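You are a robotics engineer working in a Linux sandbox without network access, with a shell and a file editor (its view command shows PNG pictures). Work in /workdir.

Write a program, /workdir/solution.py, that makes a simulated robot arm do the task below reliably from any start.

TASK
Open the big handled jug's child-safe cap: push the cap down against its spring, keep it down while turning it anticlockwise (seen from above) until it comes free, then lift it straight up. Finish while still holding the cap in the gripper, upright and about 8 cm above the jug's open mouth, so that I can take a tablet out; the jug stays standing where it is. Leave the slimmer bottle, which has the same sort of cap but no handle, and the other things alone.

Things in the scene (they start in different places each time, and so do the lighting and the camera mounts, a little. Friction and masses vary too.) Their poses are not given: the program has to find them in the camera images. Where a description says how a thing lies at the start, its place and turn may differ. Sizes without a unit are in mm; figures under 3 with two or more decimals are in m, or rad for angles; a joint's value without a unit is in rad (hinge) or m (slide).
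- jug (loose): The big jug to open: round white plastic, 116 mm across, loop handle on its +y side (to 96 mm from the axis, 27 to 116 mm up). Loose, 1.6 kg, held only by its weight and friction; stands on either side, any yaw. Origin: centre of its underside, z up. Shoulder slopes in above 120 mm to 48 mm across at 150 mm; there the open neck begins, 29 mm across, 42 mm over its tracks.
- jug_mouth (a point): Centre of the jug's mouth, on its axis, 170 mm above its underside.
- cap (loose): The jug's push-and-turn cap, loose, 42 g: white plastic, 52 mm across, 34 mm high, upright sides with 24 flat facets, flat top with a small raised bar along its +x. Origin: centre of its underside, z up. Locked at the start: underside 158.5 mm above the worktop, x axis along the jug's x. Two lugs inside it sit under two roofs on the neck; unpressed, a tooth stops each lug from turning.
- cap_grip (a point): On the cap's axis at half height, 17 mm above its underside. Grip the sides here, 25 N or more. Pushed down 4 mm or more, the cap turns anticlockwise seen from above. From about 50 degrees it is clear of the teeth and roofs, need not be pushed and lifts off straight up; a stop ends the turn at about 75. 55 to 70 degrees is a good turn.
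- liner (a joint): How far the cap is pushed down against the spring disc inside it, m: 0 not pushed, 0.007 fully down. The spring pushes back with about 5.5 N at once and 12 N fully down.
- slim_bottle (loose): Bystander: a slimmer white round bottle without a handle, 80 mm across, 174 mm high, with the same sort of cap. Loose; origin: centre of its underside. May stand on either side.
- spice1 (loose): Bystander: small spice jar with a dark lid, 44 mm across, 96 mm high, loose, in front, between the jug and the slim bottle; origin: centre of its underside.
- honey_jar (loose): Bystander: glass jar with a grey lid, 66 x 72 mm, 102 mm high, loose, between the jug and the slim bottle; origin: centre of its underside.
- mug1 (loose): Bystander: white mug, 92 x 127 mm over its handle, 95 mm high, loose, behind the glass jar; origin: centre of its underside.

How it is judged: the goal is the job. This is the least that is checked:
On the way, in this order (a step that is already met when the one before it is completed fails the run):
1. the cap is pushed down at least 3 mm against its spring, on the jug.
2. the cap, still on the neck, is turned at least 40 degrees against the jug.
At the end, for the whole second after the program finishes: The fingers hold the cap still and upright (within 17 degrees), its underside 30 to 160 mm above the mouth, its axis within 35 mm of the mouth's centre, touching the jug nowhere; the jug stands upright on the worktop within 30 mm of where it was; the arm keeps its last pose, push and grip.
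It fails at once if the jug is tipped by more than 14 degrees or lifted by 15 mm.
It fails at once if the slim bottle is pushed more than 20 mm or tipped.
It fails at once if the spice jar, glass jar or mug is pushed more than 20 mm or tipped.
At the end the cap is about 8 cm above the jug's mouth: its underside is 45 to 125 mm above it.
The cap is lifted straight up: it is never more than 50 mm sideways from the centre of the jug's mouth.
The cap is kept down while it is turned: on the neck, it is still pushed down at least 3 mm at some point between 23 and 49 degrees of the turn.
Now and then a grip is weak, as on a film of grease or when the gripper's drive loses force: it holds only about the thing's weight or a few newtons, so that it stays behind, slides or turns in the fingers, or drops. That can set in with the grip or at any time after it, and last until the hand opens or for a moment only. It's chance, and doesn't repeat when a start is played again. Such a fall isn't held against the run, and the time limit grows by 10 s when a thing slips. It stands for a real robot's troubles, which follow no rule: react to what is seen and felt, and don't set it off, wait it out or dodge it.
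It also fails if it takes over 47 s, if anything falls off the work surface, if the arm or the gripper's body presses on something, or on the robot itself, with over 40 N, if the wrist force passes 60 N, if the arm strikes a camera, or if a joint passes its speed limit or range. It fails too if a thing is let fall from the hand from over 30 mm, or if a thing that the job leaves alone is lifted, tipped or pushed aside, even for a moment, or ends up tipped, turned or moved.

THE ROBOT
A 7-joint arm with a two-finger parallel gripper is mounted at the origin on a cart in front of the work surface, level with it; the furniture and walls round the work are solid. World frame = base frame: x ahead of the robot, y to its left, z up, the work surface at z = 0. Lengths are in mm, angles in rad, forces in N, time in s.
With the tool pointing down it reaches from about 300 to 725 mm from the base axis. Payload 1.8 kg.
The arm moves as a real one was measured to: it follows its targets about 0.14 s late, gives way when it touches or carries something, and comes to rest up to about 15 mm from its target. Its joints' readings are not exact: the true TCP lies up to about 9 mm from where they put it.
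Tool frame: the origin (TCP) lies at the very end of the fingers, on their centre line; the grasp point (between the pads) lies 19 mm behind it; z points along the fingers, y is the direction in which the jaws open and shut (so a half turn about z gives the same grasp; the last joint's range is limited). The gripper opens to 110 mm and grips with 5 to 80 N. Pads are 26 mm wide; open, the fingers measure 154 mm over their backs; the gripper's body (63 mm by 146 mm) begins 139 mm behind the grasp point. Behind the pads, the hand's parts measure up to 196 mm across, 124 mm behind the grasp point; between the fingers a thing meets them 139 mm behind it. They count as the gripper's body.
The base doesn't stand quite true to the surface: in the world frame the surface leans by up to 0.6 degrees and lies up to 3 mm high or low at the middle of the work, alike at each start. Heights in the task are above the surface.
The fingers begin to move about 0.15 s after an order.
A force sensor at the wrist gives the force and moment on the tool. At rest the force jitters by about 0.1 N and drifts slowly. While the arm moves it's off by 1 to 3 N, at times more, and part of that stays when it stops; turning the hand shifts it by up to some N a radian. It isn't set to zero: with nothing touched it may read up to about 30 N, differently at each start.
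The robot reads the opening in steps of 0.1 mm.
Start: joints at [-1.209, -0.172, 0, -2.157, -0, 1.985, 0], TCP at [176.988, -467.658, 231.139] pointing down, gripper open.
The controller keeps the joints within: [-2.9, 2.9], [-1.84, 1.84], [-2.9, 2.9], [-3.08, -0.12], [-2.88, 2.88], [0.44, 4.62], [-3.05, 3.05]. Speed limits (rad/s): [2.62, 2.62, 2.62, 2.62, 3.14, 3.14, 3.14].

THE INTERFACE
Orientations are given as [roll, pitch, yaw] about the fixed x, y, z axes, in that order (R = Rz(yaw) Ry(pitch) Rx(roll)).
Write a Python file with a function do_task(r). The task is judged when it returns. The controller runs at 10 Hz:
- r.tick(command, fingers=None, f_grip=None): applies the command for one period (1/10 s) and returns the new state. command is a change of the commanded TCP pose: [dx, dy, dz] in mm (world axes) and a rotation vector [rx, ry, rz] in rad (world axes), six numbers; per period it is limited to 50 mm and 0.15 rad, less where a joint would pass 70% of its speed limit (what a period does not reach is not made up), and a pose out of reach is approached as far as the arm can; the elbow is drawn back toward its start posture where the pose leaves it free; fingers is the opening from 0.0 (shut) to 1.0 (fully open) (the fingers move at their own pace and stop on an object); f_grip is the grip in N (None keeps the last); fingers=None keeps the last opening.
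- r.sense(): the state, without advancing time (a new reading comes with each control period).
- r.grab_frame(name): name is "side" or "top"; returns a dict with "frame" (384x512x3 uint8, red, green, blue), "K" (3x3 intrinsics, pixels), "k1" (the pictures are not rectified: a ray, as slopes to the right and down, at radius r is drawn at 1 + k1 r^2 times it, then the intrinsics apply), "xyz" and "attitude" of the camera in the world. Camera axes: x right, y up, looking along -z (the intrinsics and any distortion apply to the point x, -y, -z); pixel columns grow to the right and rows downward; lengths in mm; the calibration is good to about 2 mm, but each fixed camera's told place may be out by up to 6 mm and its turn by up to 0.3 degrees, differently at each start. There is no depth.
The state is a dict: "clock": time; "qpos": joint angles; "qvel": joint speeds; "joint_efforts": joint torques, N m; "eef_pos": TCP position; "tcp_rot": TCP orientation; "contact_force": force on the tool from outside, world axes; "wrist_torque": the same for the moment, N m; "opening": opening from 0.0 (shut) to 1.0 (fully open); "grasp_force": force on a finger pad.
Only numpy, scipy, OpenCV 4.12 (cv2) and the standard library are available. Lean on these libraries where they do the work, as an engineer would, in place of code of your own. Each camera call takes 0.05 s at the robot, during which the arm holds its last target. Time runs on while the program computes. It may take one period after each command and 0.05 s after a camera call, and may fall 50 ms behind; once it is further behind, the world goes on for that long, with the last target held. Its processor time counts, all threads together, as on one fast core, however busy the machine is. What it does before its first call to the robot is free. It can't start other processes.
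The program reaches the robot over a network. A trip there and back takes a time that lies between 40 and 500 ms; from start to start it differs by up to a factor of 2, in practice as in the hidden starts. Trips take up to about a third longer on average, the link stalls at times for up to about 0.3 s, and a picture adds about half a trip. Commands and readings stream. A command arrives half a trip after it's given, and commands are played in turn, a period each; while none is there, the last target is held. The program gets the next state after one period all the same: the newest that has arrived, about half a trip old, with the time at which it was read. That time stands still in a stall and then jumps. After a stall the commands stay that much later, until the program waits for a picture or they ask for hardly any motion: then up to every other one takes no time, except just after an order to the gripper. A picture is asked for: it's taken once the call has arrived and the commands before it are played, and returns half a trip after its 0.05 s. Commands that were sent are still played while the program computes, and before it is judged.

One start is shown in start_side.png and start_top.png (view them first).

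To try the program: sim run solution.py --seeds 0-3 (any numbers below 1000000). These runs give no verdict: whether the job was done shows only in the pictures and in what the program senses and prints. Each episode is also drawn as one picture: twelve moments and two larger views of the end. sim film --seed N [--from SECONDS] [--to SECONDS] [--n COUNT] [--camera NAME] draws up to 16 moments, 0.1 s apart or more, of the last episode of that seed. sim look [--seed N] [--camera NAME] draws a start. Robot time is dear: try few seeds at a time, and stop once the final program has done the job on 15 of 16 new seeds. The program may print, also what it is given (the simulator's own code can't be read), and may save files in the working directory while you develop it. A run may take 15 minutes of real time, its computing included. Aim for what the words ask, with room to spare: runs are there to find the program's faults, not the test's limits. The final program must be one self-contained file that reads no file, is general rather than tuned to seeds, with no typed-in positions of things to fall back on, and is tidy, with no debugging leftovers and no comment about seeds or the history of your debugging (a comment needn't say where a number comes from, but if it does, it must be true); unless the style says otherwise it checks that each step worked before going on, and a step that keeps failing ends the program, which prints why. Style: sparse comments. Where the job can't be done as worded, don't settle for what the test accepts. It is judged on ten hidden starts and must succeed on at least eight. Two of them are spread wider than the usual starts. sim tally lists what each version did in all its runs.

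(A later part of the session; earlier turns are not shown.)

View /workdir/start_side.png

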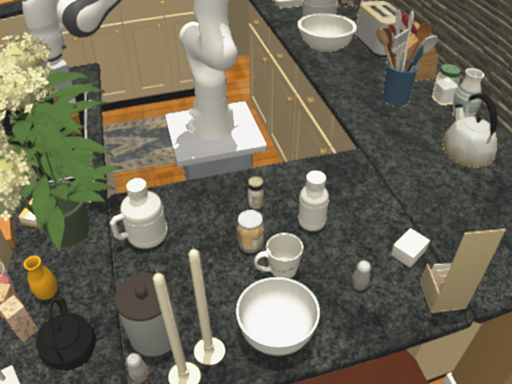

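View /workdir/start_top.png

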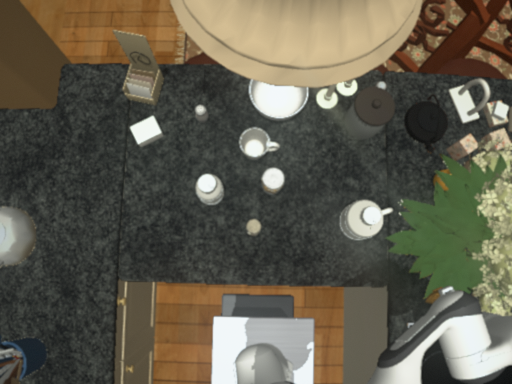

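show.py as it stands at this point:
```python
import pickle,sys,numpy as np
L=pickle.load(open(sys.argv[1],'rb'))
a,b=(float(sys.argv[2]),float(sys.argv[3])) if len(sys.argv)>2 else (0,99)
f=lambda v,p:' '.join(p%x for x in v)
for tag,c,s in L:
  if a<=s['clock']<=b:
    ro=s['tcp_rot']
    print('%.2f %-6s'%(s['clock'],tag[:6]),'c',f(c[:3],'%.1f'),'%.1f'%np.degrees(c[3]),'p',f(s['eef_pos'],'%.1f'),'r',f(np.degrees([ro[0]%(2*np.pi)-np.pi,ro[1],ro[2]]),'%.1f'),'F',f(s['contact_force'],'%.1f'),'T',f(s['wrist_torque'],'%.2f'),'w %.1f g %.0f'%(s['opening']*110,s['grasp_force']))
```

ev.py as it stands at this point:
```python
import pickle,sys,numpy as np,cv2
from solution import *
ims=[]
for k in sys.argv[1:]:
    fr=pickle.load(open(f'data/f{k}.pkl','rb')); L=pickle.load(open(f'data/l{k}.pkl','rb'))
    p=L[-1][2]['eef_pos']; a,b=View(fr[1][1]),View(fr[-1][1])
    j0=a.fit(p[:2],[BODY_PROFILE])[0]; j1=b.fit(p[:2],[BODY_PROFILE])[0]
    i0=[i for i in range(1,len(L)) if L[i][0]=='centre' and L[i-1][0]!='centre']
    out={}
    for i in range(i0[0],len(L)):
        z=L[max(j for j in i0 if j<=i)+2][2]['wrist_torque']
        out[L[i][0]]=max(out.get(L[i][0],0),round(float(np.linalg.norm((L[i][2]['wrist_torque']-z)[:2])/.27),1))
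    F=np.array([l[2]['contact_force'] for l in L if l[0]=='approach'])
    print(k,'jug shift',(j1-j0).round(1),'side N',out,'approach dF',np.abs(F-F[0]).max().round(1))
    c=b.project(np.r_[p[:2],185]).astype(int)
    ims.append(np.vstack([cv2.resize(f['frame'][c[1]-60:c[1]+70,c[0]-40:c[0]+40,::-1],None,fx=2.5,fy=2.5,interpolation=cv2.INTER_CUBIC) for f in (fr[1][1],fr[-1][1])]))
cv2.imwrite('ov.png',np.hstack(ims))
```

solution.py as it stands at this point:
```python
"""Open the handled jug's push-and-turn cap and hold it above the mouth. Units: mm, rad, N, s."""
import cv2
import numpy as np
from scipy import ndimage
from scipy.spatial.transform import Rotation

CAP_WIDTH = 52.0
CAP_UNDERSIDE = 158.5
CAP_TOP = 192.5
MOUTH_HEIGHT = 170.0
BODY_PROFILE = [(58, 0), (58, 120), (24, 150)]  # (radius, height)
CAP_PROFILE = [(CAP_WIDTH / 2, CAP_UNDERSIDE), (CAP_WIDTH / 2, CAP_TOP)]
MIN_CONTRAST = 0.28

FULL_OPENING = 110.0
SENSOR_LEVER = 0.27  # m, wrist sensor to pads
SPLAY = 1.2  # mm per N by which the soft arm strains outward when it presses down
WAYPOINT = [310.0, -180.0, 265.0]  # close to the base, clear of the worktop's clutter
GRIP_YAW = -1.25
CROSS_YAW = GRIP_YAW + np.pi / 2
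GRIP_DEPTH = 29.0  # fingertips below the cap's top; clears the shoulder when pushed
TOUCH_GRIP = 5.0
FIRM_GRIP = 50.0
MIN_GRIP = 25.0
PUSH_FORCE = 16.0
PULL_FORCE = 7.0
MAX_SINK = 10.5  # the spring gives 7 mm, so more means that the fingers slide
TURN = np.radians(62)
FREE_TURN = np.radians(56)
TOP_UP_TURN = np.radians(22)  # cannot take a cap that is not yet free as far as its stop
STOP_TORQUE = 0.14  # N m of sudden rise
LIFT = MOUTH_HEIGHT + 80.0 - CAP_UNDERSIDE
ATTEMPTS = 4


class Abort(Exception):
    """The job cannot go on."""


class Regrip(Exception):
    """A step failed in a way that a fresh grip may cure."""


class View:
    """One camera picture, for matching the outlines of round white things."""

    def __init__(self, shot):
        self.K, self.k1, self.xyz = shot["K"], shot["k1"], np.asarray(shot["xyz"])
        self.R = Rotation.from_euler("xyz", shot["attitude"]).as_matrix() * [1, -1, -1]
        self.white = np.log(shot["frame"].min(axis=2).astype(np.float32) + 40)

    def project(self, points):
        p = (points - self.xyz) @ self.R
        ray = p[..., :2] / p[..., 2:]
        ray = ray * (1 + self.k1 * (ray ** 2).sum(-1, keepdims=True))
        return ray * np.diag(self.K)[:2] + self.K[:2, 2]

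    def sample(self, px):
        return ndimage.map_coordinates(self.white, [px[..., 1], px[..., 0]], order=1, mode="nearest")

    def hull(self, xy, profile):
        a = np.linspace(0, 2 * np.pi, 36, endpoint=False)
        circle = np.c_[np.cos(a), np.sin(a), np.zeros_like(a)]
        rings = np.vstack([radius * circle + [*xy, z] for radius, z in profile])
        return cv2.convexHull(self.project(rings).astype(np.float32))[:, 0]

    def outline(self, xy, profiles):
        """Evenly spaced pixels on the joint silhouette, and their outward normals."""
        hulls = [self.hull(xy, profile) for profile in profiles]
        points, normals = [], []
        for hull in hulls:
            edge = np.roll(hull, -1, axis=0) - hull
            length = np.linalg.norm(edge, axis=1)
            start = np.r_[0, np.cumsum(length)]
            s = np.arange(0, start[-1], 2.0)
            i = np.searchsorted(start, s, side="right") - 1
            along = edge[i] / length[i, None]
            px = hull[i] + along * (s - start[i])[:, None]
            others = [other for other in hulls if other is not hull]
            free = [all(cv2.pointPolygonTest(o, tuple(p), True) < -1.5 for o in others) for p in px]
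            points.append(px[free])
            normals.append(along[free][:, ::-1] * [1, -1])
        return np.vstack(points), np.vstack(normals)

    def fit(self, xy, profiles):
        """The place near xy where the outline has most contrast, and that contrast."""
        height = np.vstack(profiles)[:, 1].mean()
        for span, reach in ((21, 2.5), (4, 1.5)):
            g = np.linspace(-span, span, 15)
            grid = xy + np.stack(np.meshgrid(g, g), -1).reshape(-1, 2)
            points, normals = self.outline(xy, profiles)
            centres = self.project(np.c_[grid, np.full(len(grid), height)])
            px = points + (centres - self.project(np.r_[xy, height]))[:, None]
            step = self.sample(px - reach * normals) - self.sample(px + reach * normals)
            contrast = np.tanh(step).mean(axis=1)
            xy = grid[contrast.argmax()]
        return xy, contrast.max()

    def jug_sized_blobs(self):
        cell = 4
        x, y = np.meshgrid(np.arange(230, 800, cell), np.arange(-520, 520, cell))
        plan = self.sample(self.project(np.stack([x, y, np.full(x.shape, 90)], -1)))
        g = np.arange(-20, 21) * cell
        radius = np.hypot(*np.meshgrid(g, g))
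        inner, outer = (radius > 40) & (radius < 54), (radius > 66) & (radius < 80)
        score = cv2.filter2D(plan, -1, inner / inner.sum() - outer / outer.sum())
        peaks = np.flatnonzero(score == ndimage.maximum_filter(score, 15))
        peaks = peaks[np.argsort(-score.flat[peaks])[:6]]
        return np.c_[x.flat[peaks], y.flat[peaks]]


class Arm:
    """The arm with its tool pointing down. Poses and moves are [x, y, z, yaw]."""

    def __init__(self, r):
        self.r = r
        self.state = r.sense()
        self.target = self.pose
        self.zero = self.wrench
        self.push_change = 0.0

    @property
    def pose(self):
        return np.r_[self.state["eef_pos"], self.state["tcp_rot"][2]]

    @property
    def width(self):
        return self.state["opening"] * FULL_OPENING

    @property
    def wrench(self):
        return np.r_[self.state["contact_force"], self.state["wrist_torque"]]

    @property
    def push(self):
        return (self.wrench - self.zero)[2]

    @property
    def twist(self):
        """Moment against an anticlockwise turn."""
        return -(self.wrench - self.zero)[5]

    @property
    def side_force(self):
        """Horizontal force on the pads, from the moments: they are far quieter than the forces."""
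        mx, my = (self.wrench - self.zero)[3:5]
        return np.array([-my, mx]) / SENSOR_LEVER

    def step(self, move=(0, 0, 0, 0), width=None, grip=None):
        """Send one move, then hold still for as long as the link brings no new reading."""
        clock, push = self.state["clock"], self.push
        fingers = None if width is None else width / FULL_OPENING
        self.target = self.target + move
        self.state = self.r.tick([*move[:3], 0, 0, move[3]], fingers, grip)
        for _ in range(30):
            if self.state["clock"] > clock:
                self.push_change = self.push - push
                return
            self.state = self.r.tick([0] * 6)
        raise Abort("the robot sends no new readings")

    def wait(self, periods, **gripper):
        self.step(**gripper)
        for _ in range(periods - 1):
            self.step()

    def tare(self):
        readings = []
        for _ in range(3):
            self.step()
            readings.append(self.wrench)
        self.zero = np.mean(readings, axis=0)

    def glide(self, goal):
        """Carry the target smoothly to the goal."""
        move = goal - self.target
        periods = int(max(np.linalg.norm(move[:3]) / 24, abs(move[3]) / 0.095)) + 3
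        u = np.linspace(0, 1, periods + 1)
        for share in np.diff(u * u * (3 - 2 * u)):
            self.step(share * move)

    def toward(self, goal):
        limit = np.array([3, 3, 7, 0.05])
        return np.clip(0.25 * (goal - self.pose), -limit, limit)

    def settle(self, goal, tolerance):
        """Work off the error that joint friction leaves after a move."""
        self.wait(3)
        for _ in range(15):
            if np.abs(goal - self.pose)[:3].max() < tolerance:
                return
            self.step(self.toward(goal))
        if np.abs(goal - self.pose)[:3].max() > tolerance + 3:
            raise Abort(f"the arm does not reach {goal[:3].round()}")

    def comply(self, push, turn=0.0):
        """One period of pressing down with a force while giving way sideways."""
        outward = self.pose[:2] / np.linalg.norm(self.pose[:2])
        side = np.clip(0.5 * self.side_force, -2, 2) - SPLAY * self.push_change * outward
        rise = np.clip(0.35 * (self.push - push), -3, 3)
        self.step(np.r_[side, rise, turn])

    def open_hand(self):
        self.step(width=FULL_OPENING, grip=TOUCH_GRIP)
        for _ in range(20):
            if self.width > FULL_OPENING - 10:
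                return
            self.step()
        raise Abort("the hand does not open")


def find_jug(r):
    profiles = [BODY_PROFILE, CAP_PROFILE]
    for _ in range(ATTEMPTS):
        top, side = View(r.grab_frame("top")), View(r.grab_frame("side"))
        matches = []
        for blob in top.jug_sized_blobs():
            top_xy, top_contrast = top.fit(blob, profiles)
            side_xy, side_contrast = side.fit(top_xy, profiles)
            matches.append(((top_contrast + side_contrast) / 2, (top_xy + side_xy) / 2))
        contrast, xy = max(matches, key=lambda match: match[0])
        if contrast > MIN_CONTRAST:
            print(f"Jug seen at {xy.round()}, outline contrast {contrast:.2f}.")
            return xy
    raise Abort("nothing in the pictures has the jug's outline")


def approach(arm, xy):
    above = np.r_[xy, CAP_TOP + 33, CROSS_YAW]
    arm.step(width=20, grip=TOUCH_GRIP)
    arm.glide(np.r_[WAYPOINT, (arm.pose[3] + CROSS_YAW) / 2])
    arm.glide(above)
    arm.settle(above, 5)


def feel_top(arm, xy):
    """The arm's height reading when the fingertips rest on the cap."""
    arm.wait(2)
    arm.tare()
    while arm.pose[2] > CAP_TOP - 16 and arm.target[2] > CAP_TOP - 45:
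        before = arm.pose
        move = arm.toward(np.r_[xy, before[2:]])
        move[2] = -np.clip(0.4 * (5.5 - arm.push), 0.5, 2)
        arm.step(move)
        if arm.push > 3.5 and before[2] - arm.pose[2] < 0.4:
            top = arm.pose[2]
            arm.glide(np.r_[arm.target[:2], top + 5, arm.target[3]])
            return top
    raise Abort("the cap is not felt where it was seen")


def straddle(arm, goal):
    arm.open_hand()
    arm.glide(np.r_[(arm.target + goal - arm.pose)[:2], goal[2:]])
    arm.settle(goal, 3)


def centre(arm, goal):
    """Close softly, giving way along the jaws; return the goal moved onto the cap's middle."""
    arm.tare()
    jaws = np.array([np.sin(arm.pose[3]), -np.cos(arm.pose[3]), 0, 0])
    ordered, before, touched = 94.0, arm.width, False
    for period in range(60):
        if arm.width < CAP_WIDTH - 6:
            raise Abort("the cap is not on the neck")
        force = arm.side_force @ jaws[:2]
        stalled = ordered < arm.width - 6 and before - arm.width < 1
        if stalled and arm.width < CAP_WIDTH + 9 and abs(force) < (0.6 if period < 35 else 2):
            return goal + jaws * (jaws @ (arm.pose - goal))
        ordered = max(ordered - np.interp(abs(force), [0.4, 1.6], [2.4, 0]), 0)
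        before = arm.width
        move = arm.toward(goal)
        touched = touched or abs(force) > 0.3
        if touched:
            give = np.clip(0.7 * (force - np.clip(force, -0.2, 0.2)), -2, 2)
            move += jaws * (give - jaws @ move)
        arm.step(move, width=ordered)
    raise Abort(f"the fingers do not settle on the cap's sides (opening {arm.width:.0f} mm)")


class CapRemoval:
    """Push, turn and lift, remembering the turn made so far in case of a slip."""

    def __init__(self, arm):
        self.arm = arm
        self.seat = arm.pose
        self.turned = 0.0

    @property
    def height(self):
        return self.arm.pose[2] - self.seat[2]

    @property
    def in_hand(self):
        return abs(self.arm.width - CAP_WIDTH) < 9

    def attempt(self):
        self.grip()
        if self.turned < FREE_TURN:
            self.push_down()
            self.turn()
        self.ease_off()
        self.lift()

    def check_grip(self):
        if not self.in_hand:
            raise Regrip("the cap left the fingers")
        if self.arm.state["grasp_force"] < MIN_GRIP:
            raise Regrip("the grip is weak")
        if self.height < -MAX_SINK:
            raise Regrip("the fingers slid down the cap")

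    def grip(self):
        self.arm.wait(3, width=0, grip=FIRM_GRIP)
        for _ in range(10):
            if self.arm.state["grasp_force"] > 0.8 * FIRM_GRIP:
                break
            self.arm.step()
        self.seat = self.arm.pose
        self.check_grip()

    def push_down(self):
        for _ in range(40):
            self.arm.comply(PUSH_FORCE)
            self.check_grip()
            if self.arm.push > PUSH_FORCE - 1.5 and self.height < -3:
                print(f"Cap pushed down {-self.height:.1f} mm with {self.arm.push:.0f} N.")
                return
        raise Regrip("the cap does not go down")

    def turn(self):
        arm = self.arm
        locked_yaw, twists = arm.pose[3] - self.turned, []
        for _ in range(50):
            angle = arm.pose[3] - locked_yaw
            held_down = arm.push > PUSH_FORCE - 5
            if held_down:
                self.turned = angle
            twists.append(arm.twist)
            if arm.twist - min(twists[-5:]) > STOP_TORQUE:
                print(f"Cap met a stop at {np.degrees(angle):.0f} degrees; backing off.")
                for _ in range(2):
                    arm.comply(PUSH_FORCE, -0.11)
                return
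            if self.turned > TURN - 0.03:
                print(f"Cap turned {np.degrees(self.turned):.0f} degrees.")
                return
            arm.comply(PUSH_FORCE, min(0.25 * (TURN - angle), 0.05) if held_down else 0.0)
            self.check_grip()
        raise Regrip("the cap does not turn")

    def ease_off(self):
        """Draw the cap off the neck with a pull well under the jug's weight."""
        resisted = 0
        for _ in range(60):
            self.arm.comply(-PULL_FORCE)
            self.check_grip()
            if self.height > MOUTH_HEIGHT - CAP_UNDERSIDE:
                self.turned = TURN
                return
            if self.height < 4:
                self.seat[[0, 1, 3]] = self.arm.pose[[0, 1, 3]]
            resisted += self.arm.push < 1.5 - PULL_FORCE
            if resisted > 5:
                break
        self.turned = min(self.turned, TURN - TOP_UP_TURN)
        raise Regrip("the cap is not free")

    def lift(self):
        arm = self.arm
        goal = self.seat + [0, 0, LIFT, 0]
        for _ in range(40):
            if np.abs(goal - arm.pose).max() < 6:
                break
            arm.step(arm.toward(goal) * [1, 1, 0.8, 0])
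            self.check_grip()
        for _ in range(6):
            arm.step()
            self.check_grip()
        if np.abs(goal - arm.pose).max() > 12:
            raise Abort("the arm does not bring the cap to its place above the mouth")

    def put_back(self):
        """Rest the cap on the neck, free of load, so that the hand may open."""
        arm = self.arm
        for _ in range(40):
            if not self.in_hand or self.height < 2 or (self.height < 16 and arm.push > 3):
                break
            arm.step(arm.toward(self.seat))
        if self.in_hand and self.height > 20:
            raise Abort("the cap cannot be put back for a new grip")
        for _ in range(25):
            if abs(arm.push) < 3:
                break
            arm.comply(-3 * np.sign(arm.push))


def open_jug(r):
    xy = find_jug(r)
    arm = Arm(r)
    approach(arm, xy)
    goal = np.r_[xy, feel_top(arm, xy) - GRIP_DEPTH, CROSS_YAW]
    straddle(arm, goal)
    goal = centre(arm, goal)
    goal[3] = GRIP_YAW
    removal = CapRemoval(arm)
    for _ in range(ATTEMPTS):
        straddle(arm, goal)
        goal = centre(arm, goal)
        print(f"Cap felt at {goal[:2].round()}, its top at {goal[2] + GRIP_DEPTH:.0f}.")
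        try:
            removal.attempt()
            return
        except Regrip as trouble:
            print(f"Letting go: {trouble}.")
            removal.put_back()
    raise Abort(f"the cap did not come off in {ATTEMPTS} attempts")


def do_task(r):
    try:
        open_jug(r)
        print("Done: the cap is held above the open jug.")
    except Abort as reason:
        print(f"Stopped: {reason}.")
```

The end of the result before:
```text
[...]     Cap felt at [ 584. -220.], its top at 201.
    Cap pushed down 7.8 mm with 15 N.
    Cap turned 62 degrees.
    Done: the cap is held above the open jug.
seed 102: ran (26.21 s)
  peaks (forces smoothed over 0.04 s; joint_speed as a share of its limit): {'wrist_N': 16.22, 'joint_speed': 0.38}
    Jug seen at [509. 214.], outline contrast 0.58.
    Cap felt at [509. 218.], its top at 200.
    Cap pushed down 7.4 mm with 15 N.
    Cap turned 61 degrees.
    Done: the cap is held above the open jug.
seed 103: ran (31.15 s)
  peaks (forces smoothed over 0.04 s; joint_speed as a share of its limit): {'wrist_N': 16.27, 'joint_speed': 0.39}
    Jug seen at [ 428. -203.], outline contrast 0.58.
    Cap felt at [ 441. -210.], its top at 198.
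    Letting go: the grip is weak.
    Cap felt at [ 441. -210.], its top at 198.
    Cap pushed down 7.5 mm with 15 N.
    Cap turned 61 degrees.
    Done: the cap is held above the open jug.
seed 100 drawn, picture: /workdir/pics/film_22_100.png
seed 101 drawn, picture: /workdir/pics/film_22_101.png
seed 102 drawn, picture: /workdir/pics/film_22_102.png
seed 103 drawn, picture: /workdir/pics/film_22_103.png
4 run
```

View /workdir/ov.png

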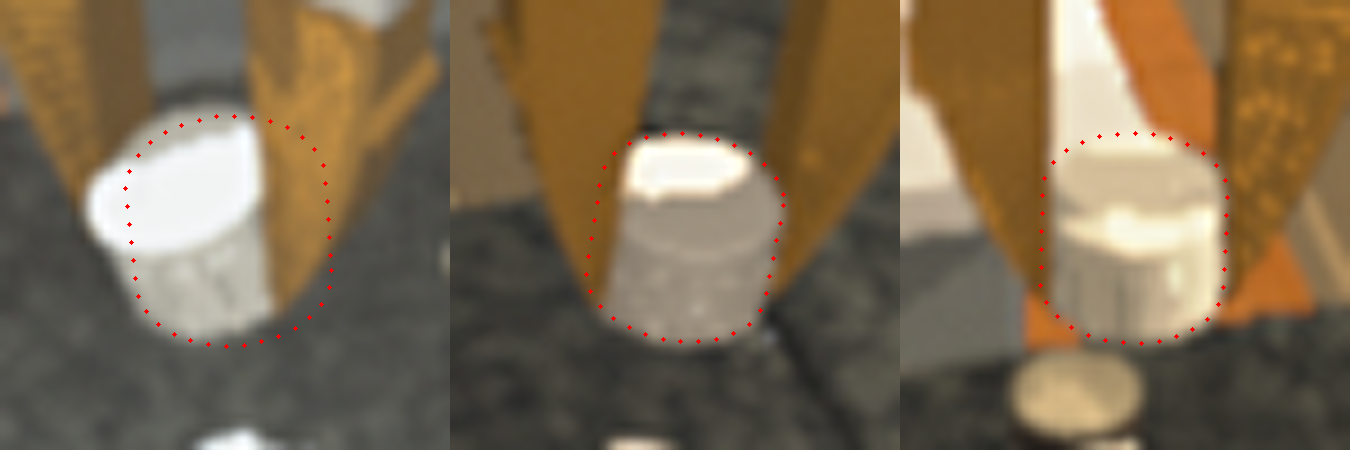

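```bash
cd /workdir; python3 show.py data/l39192.pkl 20.5 35 | awk '($2!="stradd"&&$2!="centre")||NR%3==0'
```

```text
20.57 ease_o c 629.5 -127.5 178.2 -27.9 p 623.5 -119.4 172.0 r 0.8 -1.0 -28.7 F 0.7 -0.0 4.2 T 0.07 -0.22 0.02 w 48.8 g 50
20.67 ease_o c 630.9 -127.6 180.5 -27.9 p 623.5 -119.4 172.0 r 0.7 -0.5 -28.7 F -0.7 0.3 3.7 T 0.16 0.12 0.02 w 48.8 g 50
20.77 ease_o c 631.3 -127.5 182.5 -27.9 p 623.6 -119.4 172.0 r 0.5 0.0 -28.7 F -1.1 0.3 2.8 T 0.23 0.27 0.03 w 48.8 g 50
20.87 ease_o c 631.9 -127.4 184.3 -27.9 p 623.6 -119.4 172.1 r 0.4 0.4 -28.7 F -1.2 0.9 1.6 T 0.26 0.34 0.03 w 48.8 g 50
20.97 ease_o c 632.6 -127.2 185.6 -27.9 p 623.7 -119.4 172.1 r 0.4 0.6 -28.7 F -1.6 0.8 1.0 T 0.29 0.31 0.03 w 48.8 g 50
21.07 ease_o c 632.7 -126.9 186.7 -27.9 p 623.8 -119.5 172.2 r 0.3 0.7 -28.7 F -1.3 1.0 0.2 T 0.30 0.27 0.03 w 48.8 g 50
21.17 ease_o c 633.2 -126.6 187.5 -27.9 p 624.0 -119.5 172.3 r 0.3 0.8 -28.7 F -1.2 0.7 -0.5 T 0.32 0.25 0.03 w 48.8 g 50
21.27 ease_o c 633.5 -126.2 188.1 -27.9 p 624.3 -119.5 172.4 r 0.3 0.9 -28.7 F -1.0 1.0 -0.7 T 0.33 0.22 0.02 w 48.8 g 50
21.37 ease_o c 633.4 -125.7 188.6 -27.9 p 624.5 -119.6 172.5 r 0.3 0.9 -28.7 F -1.2 0.8 -1.1 T 0.33 0.19 0.03 w 48.8 g 50
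21.47 ease_o c 633.5 -125.2 189.0 -27.9 p 624.8 -119.7 172.6 r 0.3 0.9 -28.7 F -0.9 0.7 -1.2 T 0.33 0.18 0.03 w 48.8 g 50
21.57 ease_o c 633.2 -124.7 189.4 -27.9 p 624.9 -119.7 172.7 r 0.3 1.0 -28.7 F -1.0 0.6 -1.5 T 0.33 0.16 0.03 w 48.8 g 50
21.67 ease_o c 633.3 -124.2 189.6 -27.9 p 624.9 -119.7 172.7 r 0.3 1.0 -28.7 F -1.0 0.9 -1.7 T 0.33 0.14 0.04 w 48.8 g 50
21.77 ease_o c 633.3 -123.7 189.8 -27.9 p 624.9 -119.7 172.7 r 0.2 1.0 -28.7 F -0.9 0.8 -1.6 T 0.33 0.13 0.03 w 48.8 g 50
21.87 put_ba c 632.9 -123.1 186.8 -27.9 p 624.9 -119.6 172.7 r 0.2 1.0 -28.7 F -1.0 0.8 -1.8 T 0.31 0.12 0.03 w 48.8 g 50
21.97 put_ba c 632.9 -122.7 183.8 -27.9 p 624.9 -119.5 172.7 r 0.2 1.0 -28.7 F -1.3 0.4 -1.1 T 0.21 0.20 0.03 w 48.8 g 50
22.07 put_ba c 631.7 -122.2 180.8 -27.9 p 624.9 -119.4 172.6 r 0.2 1.0 -28.7 F -1.6 0.1 0.2 T 0.15 0.35 0.03 w 48.8 g 50
22.17 put_ba c 629.6 -121.7 178.1 -27.9 p 624.8 -119.4 172.5 r 0.2 1.0 -28.7 F -2.1 0.1 1.1 T 0.12 0.50 0.02 w 48.8 g 50
22.27 put_ba c 627.5 -121.3 175.8 -27.9 p 624.8 -119.4 172.4 r 0.2 1.0 -28.7 F -2.2 0.0 2.0 T 0.09 0.63 0.03 w 48.8 g 50
22.57 stradd c 627.5 -121.3 175.8 -27.9 p 624.8 -119.2 172.0 r 0.2 1.0 -28.6 F 0.3 -0.0 4.8 T 0.02 0.05 -0.00 w 57.4 g 0
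22.87 stradd c 627.5 -121.3 175.7 -29.0 p 627.2 -119.1 172.5 r 0.4 0.7 -28.6 F 0.0 -0.0 4.8 T -0.02 0.02 0.00 w 109.7 g 0
23.17 stradd c 626.7 -121.5 174.6 -41.1 p 627.0 -120.0 172.5 r 0.3 0.6 -30.5 F 0.1 0.6 4.8 T -0.02 0.02 0.01 w 110.0 g 0
23.47 stradd c 625.6 -121.8 173.1 -58.5 p 626.7 -122.1 172.5 r -0.2 0.5 -43.4 F 0.1 -0.3 4.5 T -0.00 0.01 0.00 w 110.0 g 0
23.77 stradd c 624.8 -121.9 172.0 -70.6 p 626.3 -123.6 171.8 r -0.6 0.1 -59.8 F 0.2 0.6 4.8 T 0.02 -0.00 -0.01 w 110.0 g 0
24.07 stradd c 624.8 -121.9 172.0 -71.6 p 625.6 -124.8 170.5 r -0.7 -0.2 -69.3 F 0.6 0.4 4.3 T 0.02 -0.01 -0.01 w 110.0 g 0
24.37 stradd c 624.1 -119.4 172.7 -72.3 p 625.6 -124.9 170.4 r -0.7 -0.2 -70.5 F 0.6 0.1 5.0 T 0.03 -0.01 -0.00 w 110.0 g 0
24.67 stradd c 623.1 -115.7 173.9 -72.9 p 625.8 -123.8 170.4 r -0.7 -0.2 -71.5 F 0.5 0.3 5.0 T 0.02 -0.00 0.00 w 110.0 g 0
24.97 centre c 622.8 -114.7 174.3 -73.0 p 626.3 -120.3 170.2 r -0.7 -0.2 -71.9 F 0.3 -0.0 4.6 T 0.02 -0.01 0.00 w 110.0 g 0
25.27 centre c 621.7 -114.8 175.2 -72.8 p 626.4 -119.3 170.2 r -0.7 -0.1 -72.0 F 0.4 0.2 4.9 T 0.02 -0.02 -0.00 w 110.0 g 0
25.57 centre c 620.1 -115.3 176.5 -72.5 p 626.5 -119.0 170.2 r -0.7 -0.1 -72.0 F 0.2 0.2 4.8 T 0.02 -0.01 0.01 w 88.1 g 0
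25.87 centre c 618.4 -115.9 177.8 -72.2 p 626.3 -118.8 170.6 r -0.7 -0.1 -72.0 F 0.6 0.4 4.9 T 0.02 -0.02 -0.00 w 80.7 g 0
26.17 centre c 617.1 -116.8 178.4 -72.0 p 625.2 -118.6 172.1 r -0.6 -0.2 -72.0 F 0.7 -0.1 4.6 T 0.02 -0.01 0.00 w 73.6 g 0
26.47 centre c 616.8 -117.7 178.1 -71.7 p 624.0 -118.3 172.7 r -0.6 -0.1 -72.0 F 0.1 0.2 4.6 T 0.02 -0.01 -0.00 w 66.3 g 0
26.77 centre c 616.5 -119.1 177.7 -71.5 p 623.0 -118.4 172.2 r -0.7 -0.1 -72.0 F -1.0 -0.4 6.4 T -0.15 0.71 -0.02 w 59.1 g 1
27.07 centre c 613.2 -121.3 177.4 -71.2 p 621.4 -119.3 172.6 r -0.7 -0.1 -72.1 F 0.5 0.7 5.6 T 0.17 -0.10 -0.00 w 55.2 g 5
27.37 centre c 614.8 -121.9 176.9 -70.9 p 621.3 -119.5 172.7 r -0.6 -0.1 -71.8 F 0.8 0.9 5.4 T 0.31 -0.18 -0.01 w 55.3 g 5
27.67 centre c 616.2 -122.4 176.3 -70.8 p 621.3 -119.5 172.6 r -0.6 -0.1 -71.6 F 0.7 0.8 5.6 T 0.29 -0.10 -0.02 w 55.2 g 5
27.77 grip   c 616.2 -122.4 176.3 -70.8 p 621.3 -119.5 172.6 r -0.6 -0.1 -71.5 F 0.7 0.8 5.6 T 0.30 -0.10 -0.01 w 55.2 g 5
27.87 grip   c 616.2 -122.4 176.3 -70.8 p 621.2 -119.6 172.5 r -0.6 -0.1 -71.5 F 0.2 1.0 5.6 T 0.33 0.06 -0.02 w 52.4 g 50
27.97 grip   c 616.2 -122.4 176.3 -70.8 p 621.2 -119.6 172.5 r -0.6 -0.1 -71.5 F -0.1 0.9 5.7 T 0.30 0.08 -0.01 w 52.4 g 50
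28.07 push_d c 615.9 -121.8 173.3 -70.8 p 621.2 -119.6 172.5 r -0.6 -0.0 -71.5 F 0.2 1.0 5.6 T 0.31 0.09 -0.02 w 52.4 g 50
28.17 push_d c 615.8 -121.3 170.3 -70.8 p 621.2 -119.6 172.5 r -0.6 -0.0 -71.5 F 0.0 0.7 6.1 T 0.27 0.02 -0.02 w 52.4 g 50
28.27 push_d c 615.2 -120.8 167.3 -70.8 p 621.2 -119.5 172.3 r -0.6 -0.0 -71.5 F -0.1 0.8 7.8 T 0.23 0.19 -0.02 w 52.4 g 50
28.37 push_d c 612.7 -120.0 164.3 -70.8 p 621.2 -119.4 171.9 r -0.5 -0.0 -71.5 F -0.7 0.7 9.6 T 0.17 0.39 -0.02 w 52.4 g 50
28.47 push_d c 609.9 -119.3 161.3 -70.8 p 621.2 -119.3 171.5 r -0.5 -0.1 -71.5 F -0.6 0.6 11.1 T 0.12 0.46 -0.03 w 52.3 g 50
28.57 push_d c 607.3 -118.8 158.3 -70.8 p 621.3 -119.2 171.1 r -0.3 -0.2 -71.5 F -0.5 0.4 12.6 T 0.08 0.32 -0.02 w 52.3 g 50
28.67 push_d c 604.9 -118.4 155.6 -70.8 p 621.3 -119.0 170.5 r -0.0 -0.3 -71.5 F 0.3 0.1 13.0 T 0.03 0.09 -0.01 w 52.3 g 50
28.77 push_d c 604.2 -118.3 152.9 -70.8 p 621.3 -118.9 169.7 r 0.3 -0.5 -71.5 F 1.0 0.5 13.6 T -0.04 -0.11 -0.00 w 52.3 g 50
28.87 push_d c 603.6 -118.3 150.5 -70.8 p 621.3 -118.9 169.0 r 0.6 -0.6 -71.5 F 1.3 0.3 14.6 T -0.01 -0.27 -0.00 w 52.3 g 50
28.97 push_d c 603.0 -118.1 148.4 -70.8 p 621.4 -119.0 168.6 r 0.9 -0.8 -71.5 F 1.3 -0.1 15.2 T -0.10 -0.32 -0.00 w 52.3 g 50
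29.07 push_d c 602.9 -118.2 146.6 -70.8 p 621.5 -118.9 168.0 r 1.1 -0.9 -71.5 F 1.2 0.4 16.3 T -0.12 -0.34 -0.01 w 52.3 g 50
29.17 push_d c 602.1 -118.3 145.1 -70.8 p 621.5 -118.9 167.8 r 1.2 -1.0 -71.5 F 1.7 0.1 17.3 T -0.09 -0.29 -0.01 w 52.3 g 50
29.27 push_d c 601.5 -118.3 143.9 -70.8 p 621.5 -118.9 167.7 r 1.3 -1.0 -71.5 F 1.3 0.4 18.6 T -0.10 -0.22 -0.03 w 52.3 g 50
29.37 push_d c 600.3 -118.2 143.3 -70.8 p 621.5 -118.9 167.6 r 1.4 -1.0 -71.5 F 1.4 0.4 19.0 T -0.09 -0.24 -0.03 w 52.3 g 50
29.47 push_d c 600.3 -118.4 142.7 -70.8 p 621.5 -118.9 167.5 r 1.5 -1.1 -71.5 F 1.5 0.7 19.5 T -0.08 -0.28 -0.03 w 52.3 g 50
29.57 turn   c 600.2 -118.5 142.4 -68.0 p 621.5 -118.9 167.5 r 1.6 -1.1 -71.5 F 1.7 0.4 19.1 T -0.06 -0.39 -0.02 w 52.3 g 50
29.67 turn   c 601.3 -118.7 141.9 -65.1 p 621.5 -118.9 167.5 r 1.7 -1.2 -71.2 F 1.4 -0.2 19.7 T -0.21 -0.32 -0.08 w 52.3 g 50
29.77 turn   c 601.3 -119.0 141.5 -62.2 p 621.4 -119.3 167.5 r 1.7 -1.2 -69.6 F 1.4 -0.4 19.7 T -0.20 -0.32 -0.10 w 52.3 g 50
29.87 turn   c 601.8 -119.4 141.2 -59.4 p 621.5 -119.6 167.5 r 1.7 -1.3 -67.2 F 1.7 -0.6 19.6 T -0.18 -0.32 -0.10 w 52.3 g 50
29.97 turn   c 602.4 -119.8 140.9 -56.5 p 621.5 -119.9 167.5 r 1.7 -1.3 -64.6 F 1.7 -1.0 19.6 T -0.20 -0.31 -0.09 w 52.3 g 50
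30.07 turn   c 603.1 -120.3 140.6 -53.7 p 621.5 -120.1 167.5 r 1.7 -1.4 -61.8 F 1.0 0.4 19.6 T -0.21 -0.31 -0.10 w 52.3 g 50
30.17 turn   c 603.6 -120.7 140.2 -50.8 p 621.5 -120.4 167.5 r 1.6 -1.4 -59.0 F 0.2 -0.2 19.6 T -0.24 -0.33 -0.09 w 52.3 g 50
30.27 turn   c 604.2 -121.2 139.9 -48.4 p 621.6 -120.6 167.5 r 1.6 -1.5 -56.1 F 0.9 -0.3 19.6 T -0.24 -0.32 -0.10 w 52.3 g 50
30.37 turn   c 604.8 -121.7 139.6 -46.6 p 621.6 -120.8 167.6 r 1.6 -1.5 -53.3 F 1.3 -1.1 19.1 T -0.24 -0.34 -0.10 w 52.3 g 50
30.47 turn   c 605.9 -122.3 139.1 -45.6 p 621.7 -121.0 167.6 r 1.6 -1.6 -50.9 F 1.5 0.1 19.5 T -0.22 -0.34 -0.09 w 52.3 g 50
30.57 ease_o c 606.1 -122.7 142.1 -45.6 p 621.7 -121.2 167.6 r 1.5 -1.6 -48.9 F 1.1 0.3 18.8 T -0.19 -0.35 -0.09 w 52.3 g 50
30.67 ease_o c 607.5 -123.2 145.1 -45.6 p 621.7 -121.3 167.6 r 1.5 -1.6 -47.6 F 1.4 0.4 18.2 T -0.17 -0.44 -0.09 w 52.3 g 50
30.77 ease_o c 609.0 -123.7 148.1 -45.6 p 621.8 -121.3 167.6 r 1.5 -1.7 -47.1 F 1.9 -0.1 18.2 T -0.24 -0.51 -0.10 w 52.3 g 50
30.87 ease_o c 609.9 -124.2 151.1 -45.6 p 621.8 -121.3 167.6 r 1.5 -1.7 -46.8 F 1.7 -0.1 17.2 T -0.20 -0.49 -0.09 w 52.3 g 50
30.97 ease_o c 611.9 -124.9 154.1 -45.6 p 621.9 -121.4 167.7 r 1.5 -1.7 -46.7 F 1.4 -0.1 16.2 T -0.16 -0.36 -0.10 w 52.3 g 50
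31.07 ease_o c 613.8 -125.5 157.1 -45.6 p 622.0 -121.4 167.8 r 1.5 -1.7 -46.7 F 1.0 0.1 14.6 T -0.14 -0.27 -0.07 w 52.3 g 50
31.17 ease_o c 616.2 -126.2 160.1 -45.6 p 622.0 -121.4 168.2 r 1.5 -1.7 -46.6 F 1.7 0.1 12.0 T -0.17 -0.47 -0.06 w 52.3 g 50
31.27 ease_o c 620.0 -127.1 163.1 -45.6 p 621.9 -121.6 169.1 r 1.5 -1.6 -46.6 F 1.9 0.1 11.0 T -0.17 -0.48 -0.07 w 52.3 g 50
31.37 ease_o c 622.1 -127.7 166.1 -45.6 p 621.9 -121.7 170.5 r 1.4 -1.5 -46.5 F 1.4 0.4 10.5 T -0.08 -0.25 -0.03 w 52.3 g 50
31.47 ease_o c 623.1 -128.0 169.1 -45.6 p 621.8 -121.7 171.9 r 1.2 -1.2 -46.5 F 0.5 0.1 9.7 T -0.23 0.08 -0.02 w 52.3 g 50
31.57 ease_o c 623.9 -128.7 172.1 -45.6 p 621.7 -122.1 173.3 r 0.9 -0.9 -46.5 F 0.3 -0.4 7.0 T 0.17 -0.07 -0.01 w 52.3 g 50
31.67 ease_o c 627.2 -129.0 175.1 -45.6 p 621.8 -122.2 173.4 r 0.8 -0.7 -46.4 F -0.4 0.6 7.7 T 0.16 0.16 -0.01 w 52.3 g 50
31.77 ease_o c 626.0 -128.6 178.1 -45.6 p 621.8 -122.2 173.5 r 0.6 -0.4 -46.4 F -0.8 0.8 5.8 T 0.21 0.18 -0.01 w 52.3 g 50
31.87 ease_o c 627.9 -128.7 180.9 -45.6 p 622.3 -122.3 173.8 r 0.5 -0.2 -46.4 F 0.1 0.6 5.1 T 0.23 0.11 -0.00 w 52.3 g 50
31.97 ease_o c 628.5 -128.5 183.6 -45.6 p 623.0 -122.4 174.3 r 0.4 -0.1 -46.4 F 0.3 0.2 4.3 T 0.17 0.08 -0.00 w 52.3 g 50
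32.07 ease_o c 629.3 -128.4 185.9 -45.6 p 623.4 -122.5 175.4 r 0.3 0.0 -46.4 F -0.4 -0.4 4.2 T -0.09 0.26 -0.00 w 52.3 g 50
32.17 ease_o c 628.8 -128.7 188.3 -45.6 p 623.5 -122.5 177.3 r 0.2 0.1 -46.4 F -0.7 -0.4 4.3 T -0.15 0.36 -0.01 w 52.3 g 50
32.27 ease_o c 628.1 -129.0 190.6 -45.6 p 623.6 -122.5 179.6 r 0.2 0.2 -46.4 F -1.4 -0.3 3.4 T -0.18 0.42 -0.00 w 52.3 g 50
32.37 ease_o c 628.3 -129.6 192.7 -45.6 p 623.7 -122.7 181.8 r 0.1 0.3 -46.4 F -0.8 -1.1 3.9 T -0.16 0.40 -0.02 w 52.3 g 50
32.47 ease_o c 627.0 -129.8 194.9 -45.6 p 624.4 -123.0 183.8 r 0.2 0.2 -46.4 F -0.6 -0.8 4.0 T -0.21 0.35 0.00 w 52.3 g 50
32.57 ease_o c 626.2 -130.2 197.1 -45.6 p 625.6 -123.5 186.0 r 0.2 0.1 -46.4 F -0.1 -0.4 4.5 T 0.01 0.01 0.00 w 52.3 g 50
32.67 lift   c 625.7 -130.0 202.7 -45.6 p 626.8 -123.8 188.1 r 0.3 -0.0 -46.4 F -0.4 0.2 3.8 T -0.00 0.01 -0.00 w 52.3 g 50
32.77 lift   c 624.8 -129.6 208.3 -45.6 p 627.2 -124.0 190.0 r 0.3 -0.0 -46.3 F 0.4 0.0 4.1 T -0.01 0.03 -0.00 w 52.3 g 50
32.87 lift   c 623.9 -129.3 213.9 -45.6 p 627.1 -124.1 192.6 r 0.3 0.1 -46.3 F 0.0 0.2 4.1 T -0.00 0.03 0.00 w 52.3 g 50
32.97 lift   c 623.0 -128.8 219.5 -45.6 p 627.5 -124.2 196.5 r 0.2 0.1 -46.3 F 0.9 0.3 4.5 T 0.00 0.03 0.00 w 52.3 g 50
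33.07 lift   c 622.0 -128.4 225.1 -45.6 p 627.8 -124.3 201.2 r 0.2 0.1 -46.3 F 0.6 0.5 4.5 T -0.00 0.01 0.01 w 52.3 g 50
33.17 lift   c 620.9 -127.9 230.7 -45.6 p 627.7 -124.3 206.5 r 0.2 0.1 -46.3 F 0.7 0.2 4.7 T -0.01 0.01 -0.00 w 52.3 g 50
33.27 lift   c 619.8 -127.5 236.3 -45.6 p 627.1 -124.1 212.3 r 0.2 0.2 -46.3 F 0.4 0.5 4.3 T -0.01 0.02 -0.00 w 52.3 g 50
33.37 lift   c 618.9 -127.1 241.9 -45.6 p 626.0 -123.9 218.2 r 0.2 0.1 -46.3 F 0.8 0.7 4.8 T -0.01 0.02 0.01 w 52.3 g 50
33.47 lift   c 618.2 -126.7 247.5 -45.6 p 624.9 -123.7 224.2 r 0.2 0.1 -46.3 F 0.1 0.8 4.0 T -0.00 0.03 0.00 w 52.3 g 50
33.57 lift   c 617.9 -126.4 253.1 -45.6 p 623.7 -123.5 230.0 r 0.2 0.1 -46.3 F 0.4 -0.2 3.8 T -0.00 0.03 0.00 w 52.3 g 50
33.67 lift   c 617.8 -126.2 258.7 -45.6 p 622.7 -123.2 235.7 r 0.2 0.1 -46.3 F -0.0 -0.7 4.7 T 0.00 0.03 -0.00 w 52.3 g 50
33.77 lift   c 618.0 -126.0 264.3 -45.6 p 622.0 -123.1 241.3 r 0.2 0.2 -46.3 F 0.4 0.1 4.6 T -0.01 0.03 -0.00 w 52.3 g 50
33.87 lift   c 618.3 -125.8 268.9 -45.6 p 621.6 -123.0 246.9 r 0.2 0.2 -46.3 F -0.4 -0.1 4.7 T -0.01 0.03 0.00 w 52.3 g 50
33.97 lift   c 618.8 -125.7 272.3 -45.6 p 621.5 -123.0 252.4 r 0.2 0.2 -46.3 F -0.6 -0.2 4.1 T 0.00 0.03 -0.00 w 52.3 g 50
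34.07 lift   c 619.3 -125.5 274.6 -45.6 p 621.7 -123.0 257.5 r 0.2 0.1 -46.3 F 0.1 -0.2 4.7 T 0.00 0.02 -0.00 w 52.3 g 50
34.17 lift   c 619.7 -125.4 276.0 -45.6 p 622.1 -123.1 261.8 r 0.2 0.1 -46.3 F -0.1 -0.0 4.9 T -0.00 0.03 0.00 w 52.3 g 50
34.27 lift   c 619.7 -125.4 276.0 -45.6 p 622.3 -123.1 265.0 r 0.2 0.1 -46.3 F 0.4 0.3 4.3 T -0.00 0.03 0.00 w 52.3 g 50
34.37 lift   c 619.7 -125.4 276.0 -45.6 p 622.5 -123.2 267.1 r 0.3 0.1 -46.3 F 0.1 -0.2 4.6 T -0.01 0.03 -0.00 w 52.3 g 50
34.47 lift   c 619.7 -125.4 276.0 -45.6 p 622.7 -123.2 268.0 r 0.3 0.0 -46.3 F 0.2 -0.0 4.5 T -0.01 0.03 0.01 w 52.3 g 50
34.57 lift   c 619.7 -125.4 276.0 -45.6 p 622.6 -123.2 268.0 r 0.3 0.1 -46.3 F 0.3 -0.1 4.3 T -0.01 0.04 -0.01 w 52.3 g 50
34.67 lift   c 619.7 -125.4 276.0 -45.6 p 622.6 -123.2 268.0 r 0.3 0.1 -46.3 F 0.1 -0.1 4.4 T -0.00 0.04 -0.00 w 52.3 g 50
34.77 lift   c 619.7 -125.4 276.0 -45.6 p 622.6 -123.2 268.0 r 0.3 0.1 -46.3 F -0.0 -0.1 4.2 T -0.01 0.03 0.00 w 52.3 g 50
```

```bash
cd /workdir; cat > strip.py <<'E'
import pickle,numpy as np,cv2,sys
from solution import *
rows=[]
for k in sys.argv[1:]:
    fr=pickle.load(open(f'data/f{k}.pkl','rb')); L=pickle.load(open(f'data/l{k}.pkl','rb'))
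    v=View(fr[1][1]); xy=v.fit(L[-1][2]['eef_pos'][:2],[BODY_PROFILE,CAP_PROFILE])[0]; ims=[]
    for i,(n,f) in enumerate(fr[2:]):
        z=250 if i==len(fr)-3 else 158.5
        c=v.project(np.r_[xy,z+17]).astype(int)-22
        im=cv2.resize(f['frame'][c[1]:c[1]+44,c[0]:c[0]+44,::-1],None,fx=5,fy=5,interpolation=cv2.INTER_CUBIC)
        for q in v.outline(xy,[[(26,z),(26,z+34)]])[0]: cv2.circle(im,tuple(((q-c+.5)*5).astype(int)),1,(0,0,255),-1)
        cv2.putText(im,n,(2,14),0,.5,(255,255,0)); ims.append(im)
    ims+=[im*0]*(-len(ims)%7)
    rows+=[np.hstack(ims[i:i+7]) for i in range(0,len(ims),7)]
cv2.imwrite('ov.png',np.vstack(rows))
E
cat solution.py harness.txt > fault.py; cat >> fault.py <<'E'
def _fault(s,tag,c,f,g):
    global TURN
    TURN=np.radians(62 if 'ease_off' in s.n else 40)
    k=0
    while k<len(s.L) and s.L[-1-k][0]==tag: k+=1
    if 'put_back' in s.n and ((tag=='straddle' and k==7) or (tag=='centre' and k==2) or (tag=='grip' and k==0)):
        s.frames.append((f"{tag} {s.L[-1][2]['opening']*110:.1f}",s.r.grab_frame('side')))
    return c,f,g
_t=CapRemoval.turn
def turn(self):
    again=self.turned>0.1
    _t(self)
    if again: raise Regrip('reseat')
CapRemoval.turn=turn
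E
sim run fault.py --seeds 33,36 | grep -v -e drawn -e printed| tee out.txt; python3 strip.py $(awk '/ log /{print $2}' out.txt)
```

View /workdir/ov.png

```text
seed 33: ran (43.62 s)
  peaks (forces smoothed over 0.04 s; joint_speed as a share of its limit): {'wrist_N': 16.39, 'joint_speed': 0.38}
    Jug seen at [ 618. -121.], outline contrast 0.52.
    Cap felt at [ 624. -120.], its top at 201.
    Cap pushed down 7.5 mm with 15 N.
    Cap turned 40 degrees.
    Letting go: the cap is not free.
    Cap felt at [ 622. -121.], its top at 201.
    Cap pushed down 5.1 mm with 15 N.
    Cap turned 60 degrees.
    Letting go: reseat.
    Cap felt at [ 624. -120.], its top at 201.
    Done: the cap is held above the open jug.
    log 39192
seed 36: ran (43.53 s)
  peaks (forces smoothed over 0.04 s; joint_speed as a share of its limit): {'wrist_N': 16.91, 'joint_speed': 0.38}
    Jug seen at [382. 186.], outline contrast 0.56.
    Cap felt at [391. 190.], its top at 198.
    Cap pushed down 7.5 mm with 16 N.
    Cap turned 39 degrees.
    Letting go: the cap is not free.
    Cap felt at [391. 190.], its top at 198.
    Cap pushed down 4.0 mm with 15 N.
    Cap turned 62 degrees.
    Letting go: reseat.
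    Cap felt at [392. 190.], its top at 198.
    Done: the cap is held above the open jug.
    log 66010
2 run
```

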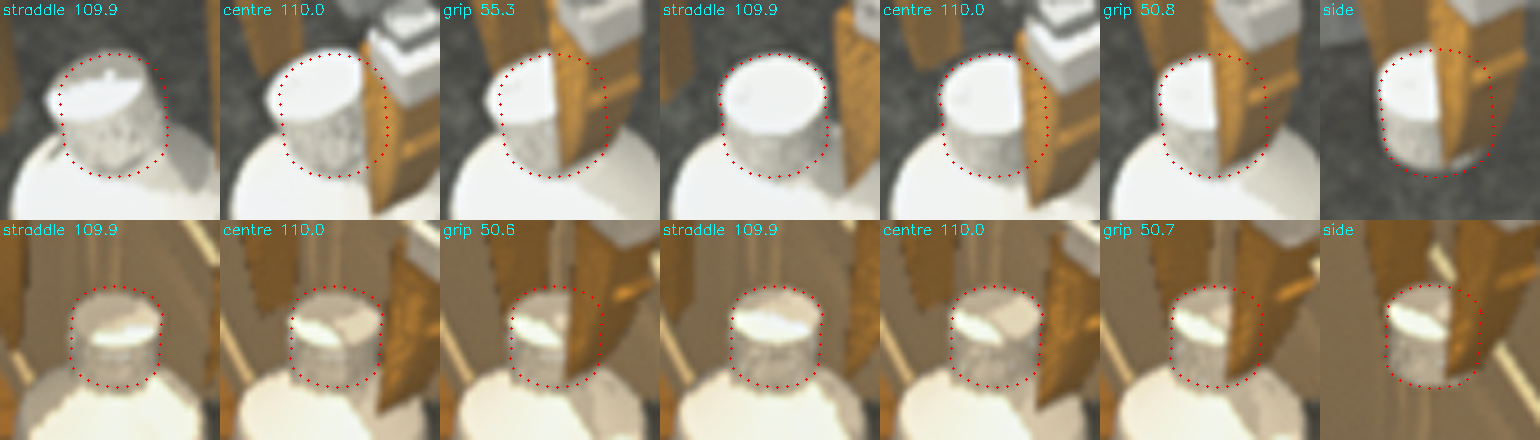

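```bash
cd /workdir; python3 - <<'E'
s=open('solution.py').read()
def rep(a,b):
    global s
    assert s.count(a)==1,a
    s=s.replace(a,b)
rep("ATTEMPTS = 4","ATTEMPTS = 5")
rep("np.radians(56)","np.radians(54)")
rep('''        self.turned = 0.0

''','''        self.turned = 0.0
        self.free = False

''')
rep('''        if self.turned < FREE_TURN:
            self.push_down()
            self.turn()
''','''        if not self.free:
            self.push_down()
            unbroken = self.turn()
            self.free = True
            if not unbroken:
                raise Regrip("the cap must settle level after an interrupted turn")
        if self.arm.width > CAP_WIDTH:
            raise Regrip("the cap sits askew between the pads")
''')
a=s.index("    def turn(self):"); b=s.index("    def ease_off")
s=s[:a]+'''    def turn(self):
        """Complete the turn; return whether all of it was made in one go with the cap held down."""
        arm = self.arm
        locked_yaw, twists = arm.pose[3] - self.turned, []
        unbroken = self.turned < 0.1
        for _ in range(50):
            angle = arm.pose[3] - locked_yaw
            held_down = arm.push > PUSH_FORCE - 5
            unbroken = unbroken and held_down
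            if held_down:
                self.turned, self.free = angle, angle > FREE_TURN
            twists.append(arm.twist)
            if arm.twist - min(twists[-5:]) > STOP_TORQUE:
                print(f"Cap met a stop at {np.degrees(angle):.0f} degrees; backing off.")
                for _ in range(2):
                    arm.comply(PUSH_FORCE, -0.11)
                return unbroken
            if self.turned > TURN - 0.03:
                print(f"Cap turned {np.degrees(self.turned):.0f} degrees, {-self.height:.1f} mm down.")
                return unbroken
            arm.comply(PUSH_FORCE, min(0.25 * (TURN - angle), 0.05) if held_down else 0.0)
            self.check_grip()
        raise Regrip("the cap does not turn")

'''+s[b:]
rep('''                self.turned = TURN
                return''','''                return''')
rep("        self.turned = min(self.turned, TURN - TOP_UP_TURN)","        self.turned, self.free = min(self.turned, TURN - TOP_UP_TURN), False")
rep("def centre(arm, goal):","def centre(arm, goal, clearance):")
rep("= 94.0, arm.width","= CAP_WIDTH + 2 * clearance, arm.width")
rep('''    straddle(arm, goal)
    goal = centre(arm, goal)
    goal[3]''','''    clearance = 22.0
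    straddle(arm, goal)
    goal = centre(arm, goal, clearance)
    goal[3]''')
rep("goal = centre(arm, goal)\n","goal = centre(arm, goal, clearance)\n")
rep('''            removal.put_back()
''','''            removal.put_back()
            goal[3], clearance = arm.pose[3], 11.0
''')
open('solution.py','w').write(s)
E
mk(){ cat solution.py harness.txt > fault.py; cat >> fault.py; sim run fault.py --seeds $1 | grep -v -e drawn -e printed| tee -a out.txt; }; rm out.txt
echo UNDERTURN; mk 33 <<'E'
def _fault(s,tag,c,f,g):
    global TURN
    TURN=np.radians(62 if 'ease_off' in s.n else 40)
    return c,f,g
E
echo WEAK MIDTURN; mk 37 <<'E'
def _fault(s,tag,c,f,g):
    if tag=='turn' and s.n[tag]==14: g=5
    return c,f,g
E
echo WEAK MIDTURN UNSENSED; mk 38 <<'E'
MIN_GRIP=0
def _fault(s,tag,c,f,g):
    if tag=='turn' and s.n[tag]==15: g=5
    return c,f,g
E
echo DROP AT TOP; mk 39 <<'E'
def _fault(s,tag,c,f,g):
    if tag=='lift' and s.n[tag]==17: f=53/110; s.mem['t']=len(s.L)
    if len(s.L)==s.mem.get('t',-9)+3 and f is None: f=0
    return c,f,g
E
python3 ev.py $(awk '/ log /{print $2}' out.txt); python3 strip.py $(awk '/ log /{print $2}' out.txt); python3 -c "
import cv2,numpy as np
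i=cv2.imread('ov.png')[:,:220]; cv2.imwrite('ov.png',cv2.resize(np.hstack(np.split(i,4)),None,fx=1.5,fy=1.5))"; sim tally | tail -5
```

View /workdir/ov.png

```text
UNDERTURN
seed 33: ran (38.53 s)
  peaks (forces smoothed over 0.04 s; joint_speed as a share of its limit): {'wrist_N': 16.28, 'joint_speed': 0.38}
    Jug seen at [ 618. -121.], outline contrast 0.52.
    Cap felt at [ 624. -120.], its top at 201.
    Cap pushed down 7.5 mm with 16 N.
    Cap turned 40 degrees, 7.5 mm down.
    Letting go: the cap is not free.
    Cap felt at [ 623. -122.], its top at 201.
    Cap pushed down 4.7 mm with 15 N.
    Cap turned 61 degrees, 4.9 mm down.
    Letting go: the cap must settle level after an interrupted turn.
    Cap felt at [ 623. -121.], its top at 201.
    Done: the cap is held above the open jug.
    log 39192
1 run
WEAK MIDTURN
seed 37: ran (33.94 s)
  peaks (forces smoothed over 0.04 s; joint_speed as a share of its limit): {'wrist_N': 16.66, 'joint_speed': 0.38}
    Jug seen at [ 399. -226.], outline contrast 0.55.
    Cap felt at [ 399. -226.], its top at 198.
    Cap pushed down 7.2 mm with 15 N.
    Letting go: the grip is weak.
    Cap felt at [ 399. -227.], its top at 198.
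    Cap pushed down 4.1 mm with 16 N.
    Cap turned 61 degrees, 4.1 mm down.
    Letting go: the cap must settle level after an interrupted turn.
    Cap felt at [ 399. -227.], its top at 198.
    Done: the cap is held above the open jug.
    log 12385
1 run
WEAK MIDTURN UNSENSED
seed 38: ran (36.32 s)
  peaks (forces smoothed over 0.04 s; joint_speed as a share of its limit): {'wrist_N': 16.14, 'joint_speed': 0.39}
    Jug seen at [466. 248.], outline contrast 0.47.
    Cap felt at [467. 246.], its top at 199.
    Cap pushed down 7.5 mm with 15 N.
    Letting go: the fingers slid down the cap.
    Cap felt at [466. 245.], its top at 199.
    Cap pushed down 4.1 mm with 15 N.
    Cap turned 61 degrees, 4.0 mm down.
    Letting go: the cap must settle level after an interrupted turn.
    Cap felt at [466. 245.], its top at 199.
    Done: the cap is held above the open jug.
    log 91820
1 run
DROP AT TOP
seed 39: ran (29.54 s)
  peaks (forces smoothed over 0.04 s; joint_speed as a share of its limit): {'wrist_N': 16.27, 'joint_speed': 0.39}
    Jug seen at [ 502. -139.], outline contrast 0.55.
    Cap felt at [ 505. -139.], its top at 199.
    Cap pushed down 7.6 mm with 15 N.
    Cap turned 60 degrees, 7.4 mm down.
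    Letting go: the grip is weak.
    Stopped: the cap is not on the neck.
    log 15357
1 run
39192 jug shift [0. 0.] side N {'centre': 3.2, 'straddle': 3.1, 'grip': 2.0, 'push_down': 2.5, 'turn': 2.5, 'ease_off': 3.5, 'put_back': 2.4, 'lift': 0.1} approach dF 2.6
12385 jug shift [-0.1  0. ] side N {'centre': 2.2, 'straddle': 2.7, 'grip': 1.1, 'push_down': 2.8, 'turn': 4.3, 'put_back': 3.4, 'ease_off': 0.8, 'lift': 0.1} approach dF 2.7
91820 jug shift [-1.1  0.6] side N {'centre': 1.0, 'straddle': 2.1, 'grip': 0.3, 'push_down': 1.9, 'turn': 5.0, 'put_back': 2.3, 'ease_off': 0.6, 'lift': 0.1} approach dF 2.6
15357 jug shift [0. 0.] side N {'centre': 2.2, 'straddle': 0.4, 'grip': 2.4, 'push_down': 2.4, 'turn': 1.8, 'ease_off': 2.5, 'lift': 0.3, 'put_back': 0.3} approach dF 2.6
version 14, fault.py: 1 runs, on seeds 33; peak wrist force 16 N, highest fall 0 mm, largest shift of a thing to be left alone 0 mm
version 15, fault.py: 1 runs, on seeds 37; peak wrist force 17 N, highest fall 0 mm, largest shift of a thing to be left alone 0 mm
version 16, fault.py: 1 runs, on seeds 38; peak wrist force 16 N, highest fall 0 mm, largest shift of a thing to be left alone 0 mm
version 17, fault.py: 1 runs, on seeds 39; peak wrist force 16 N, highest fall 65 mm, largest shift of a thing to be left alone 0 mm
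The program as it stands hasn't run.
```

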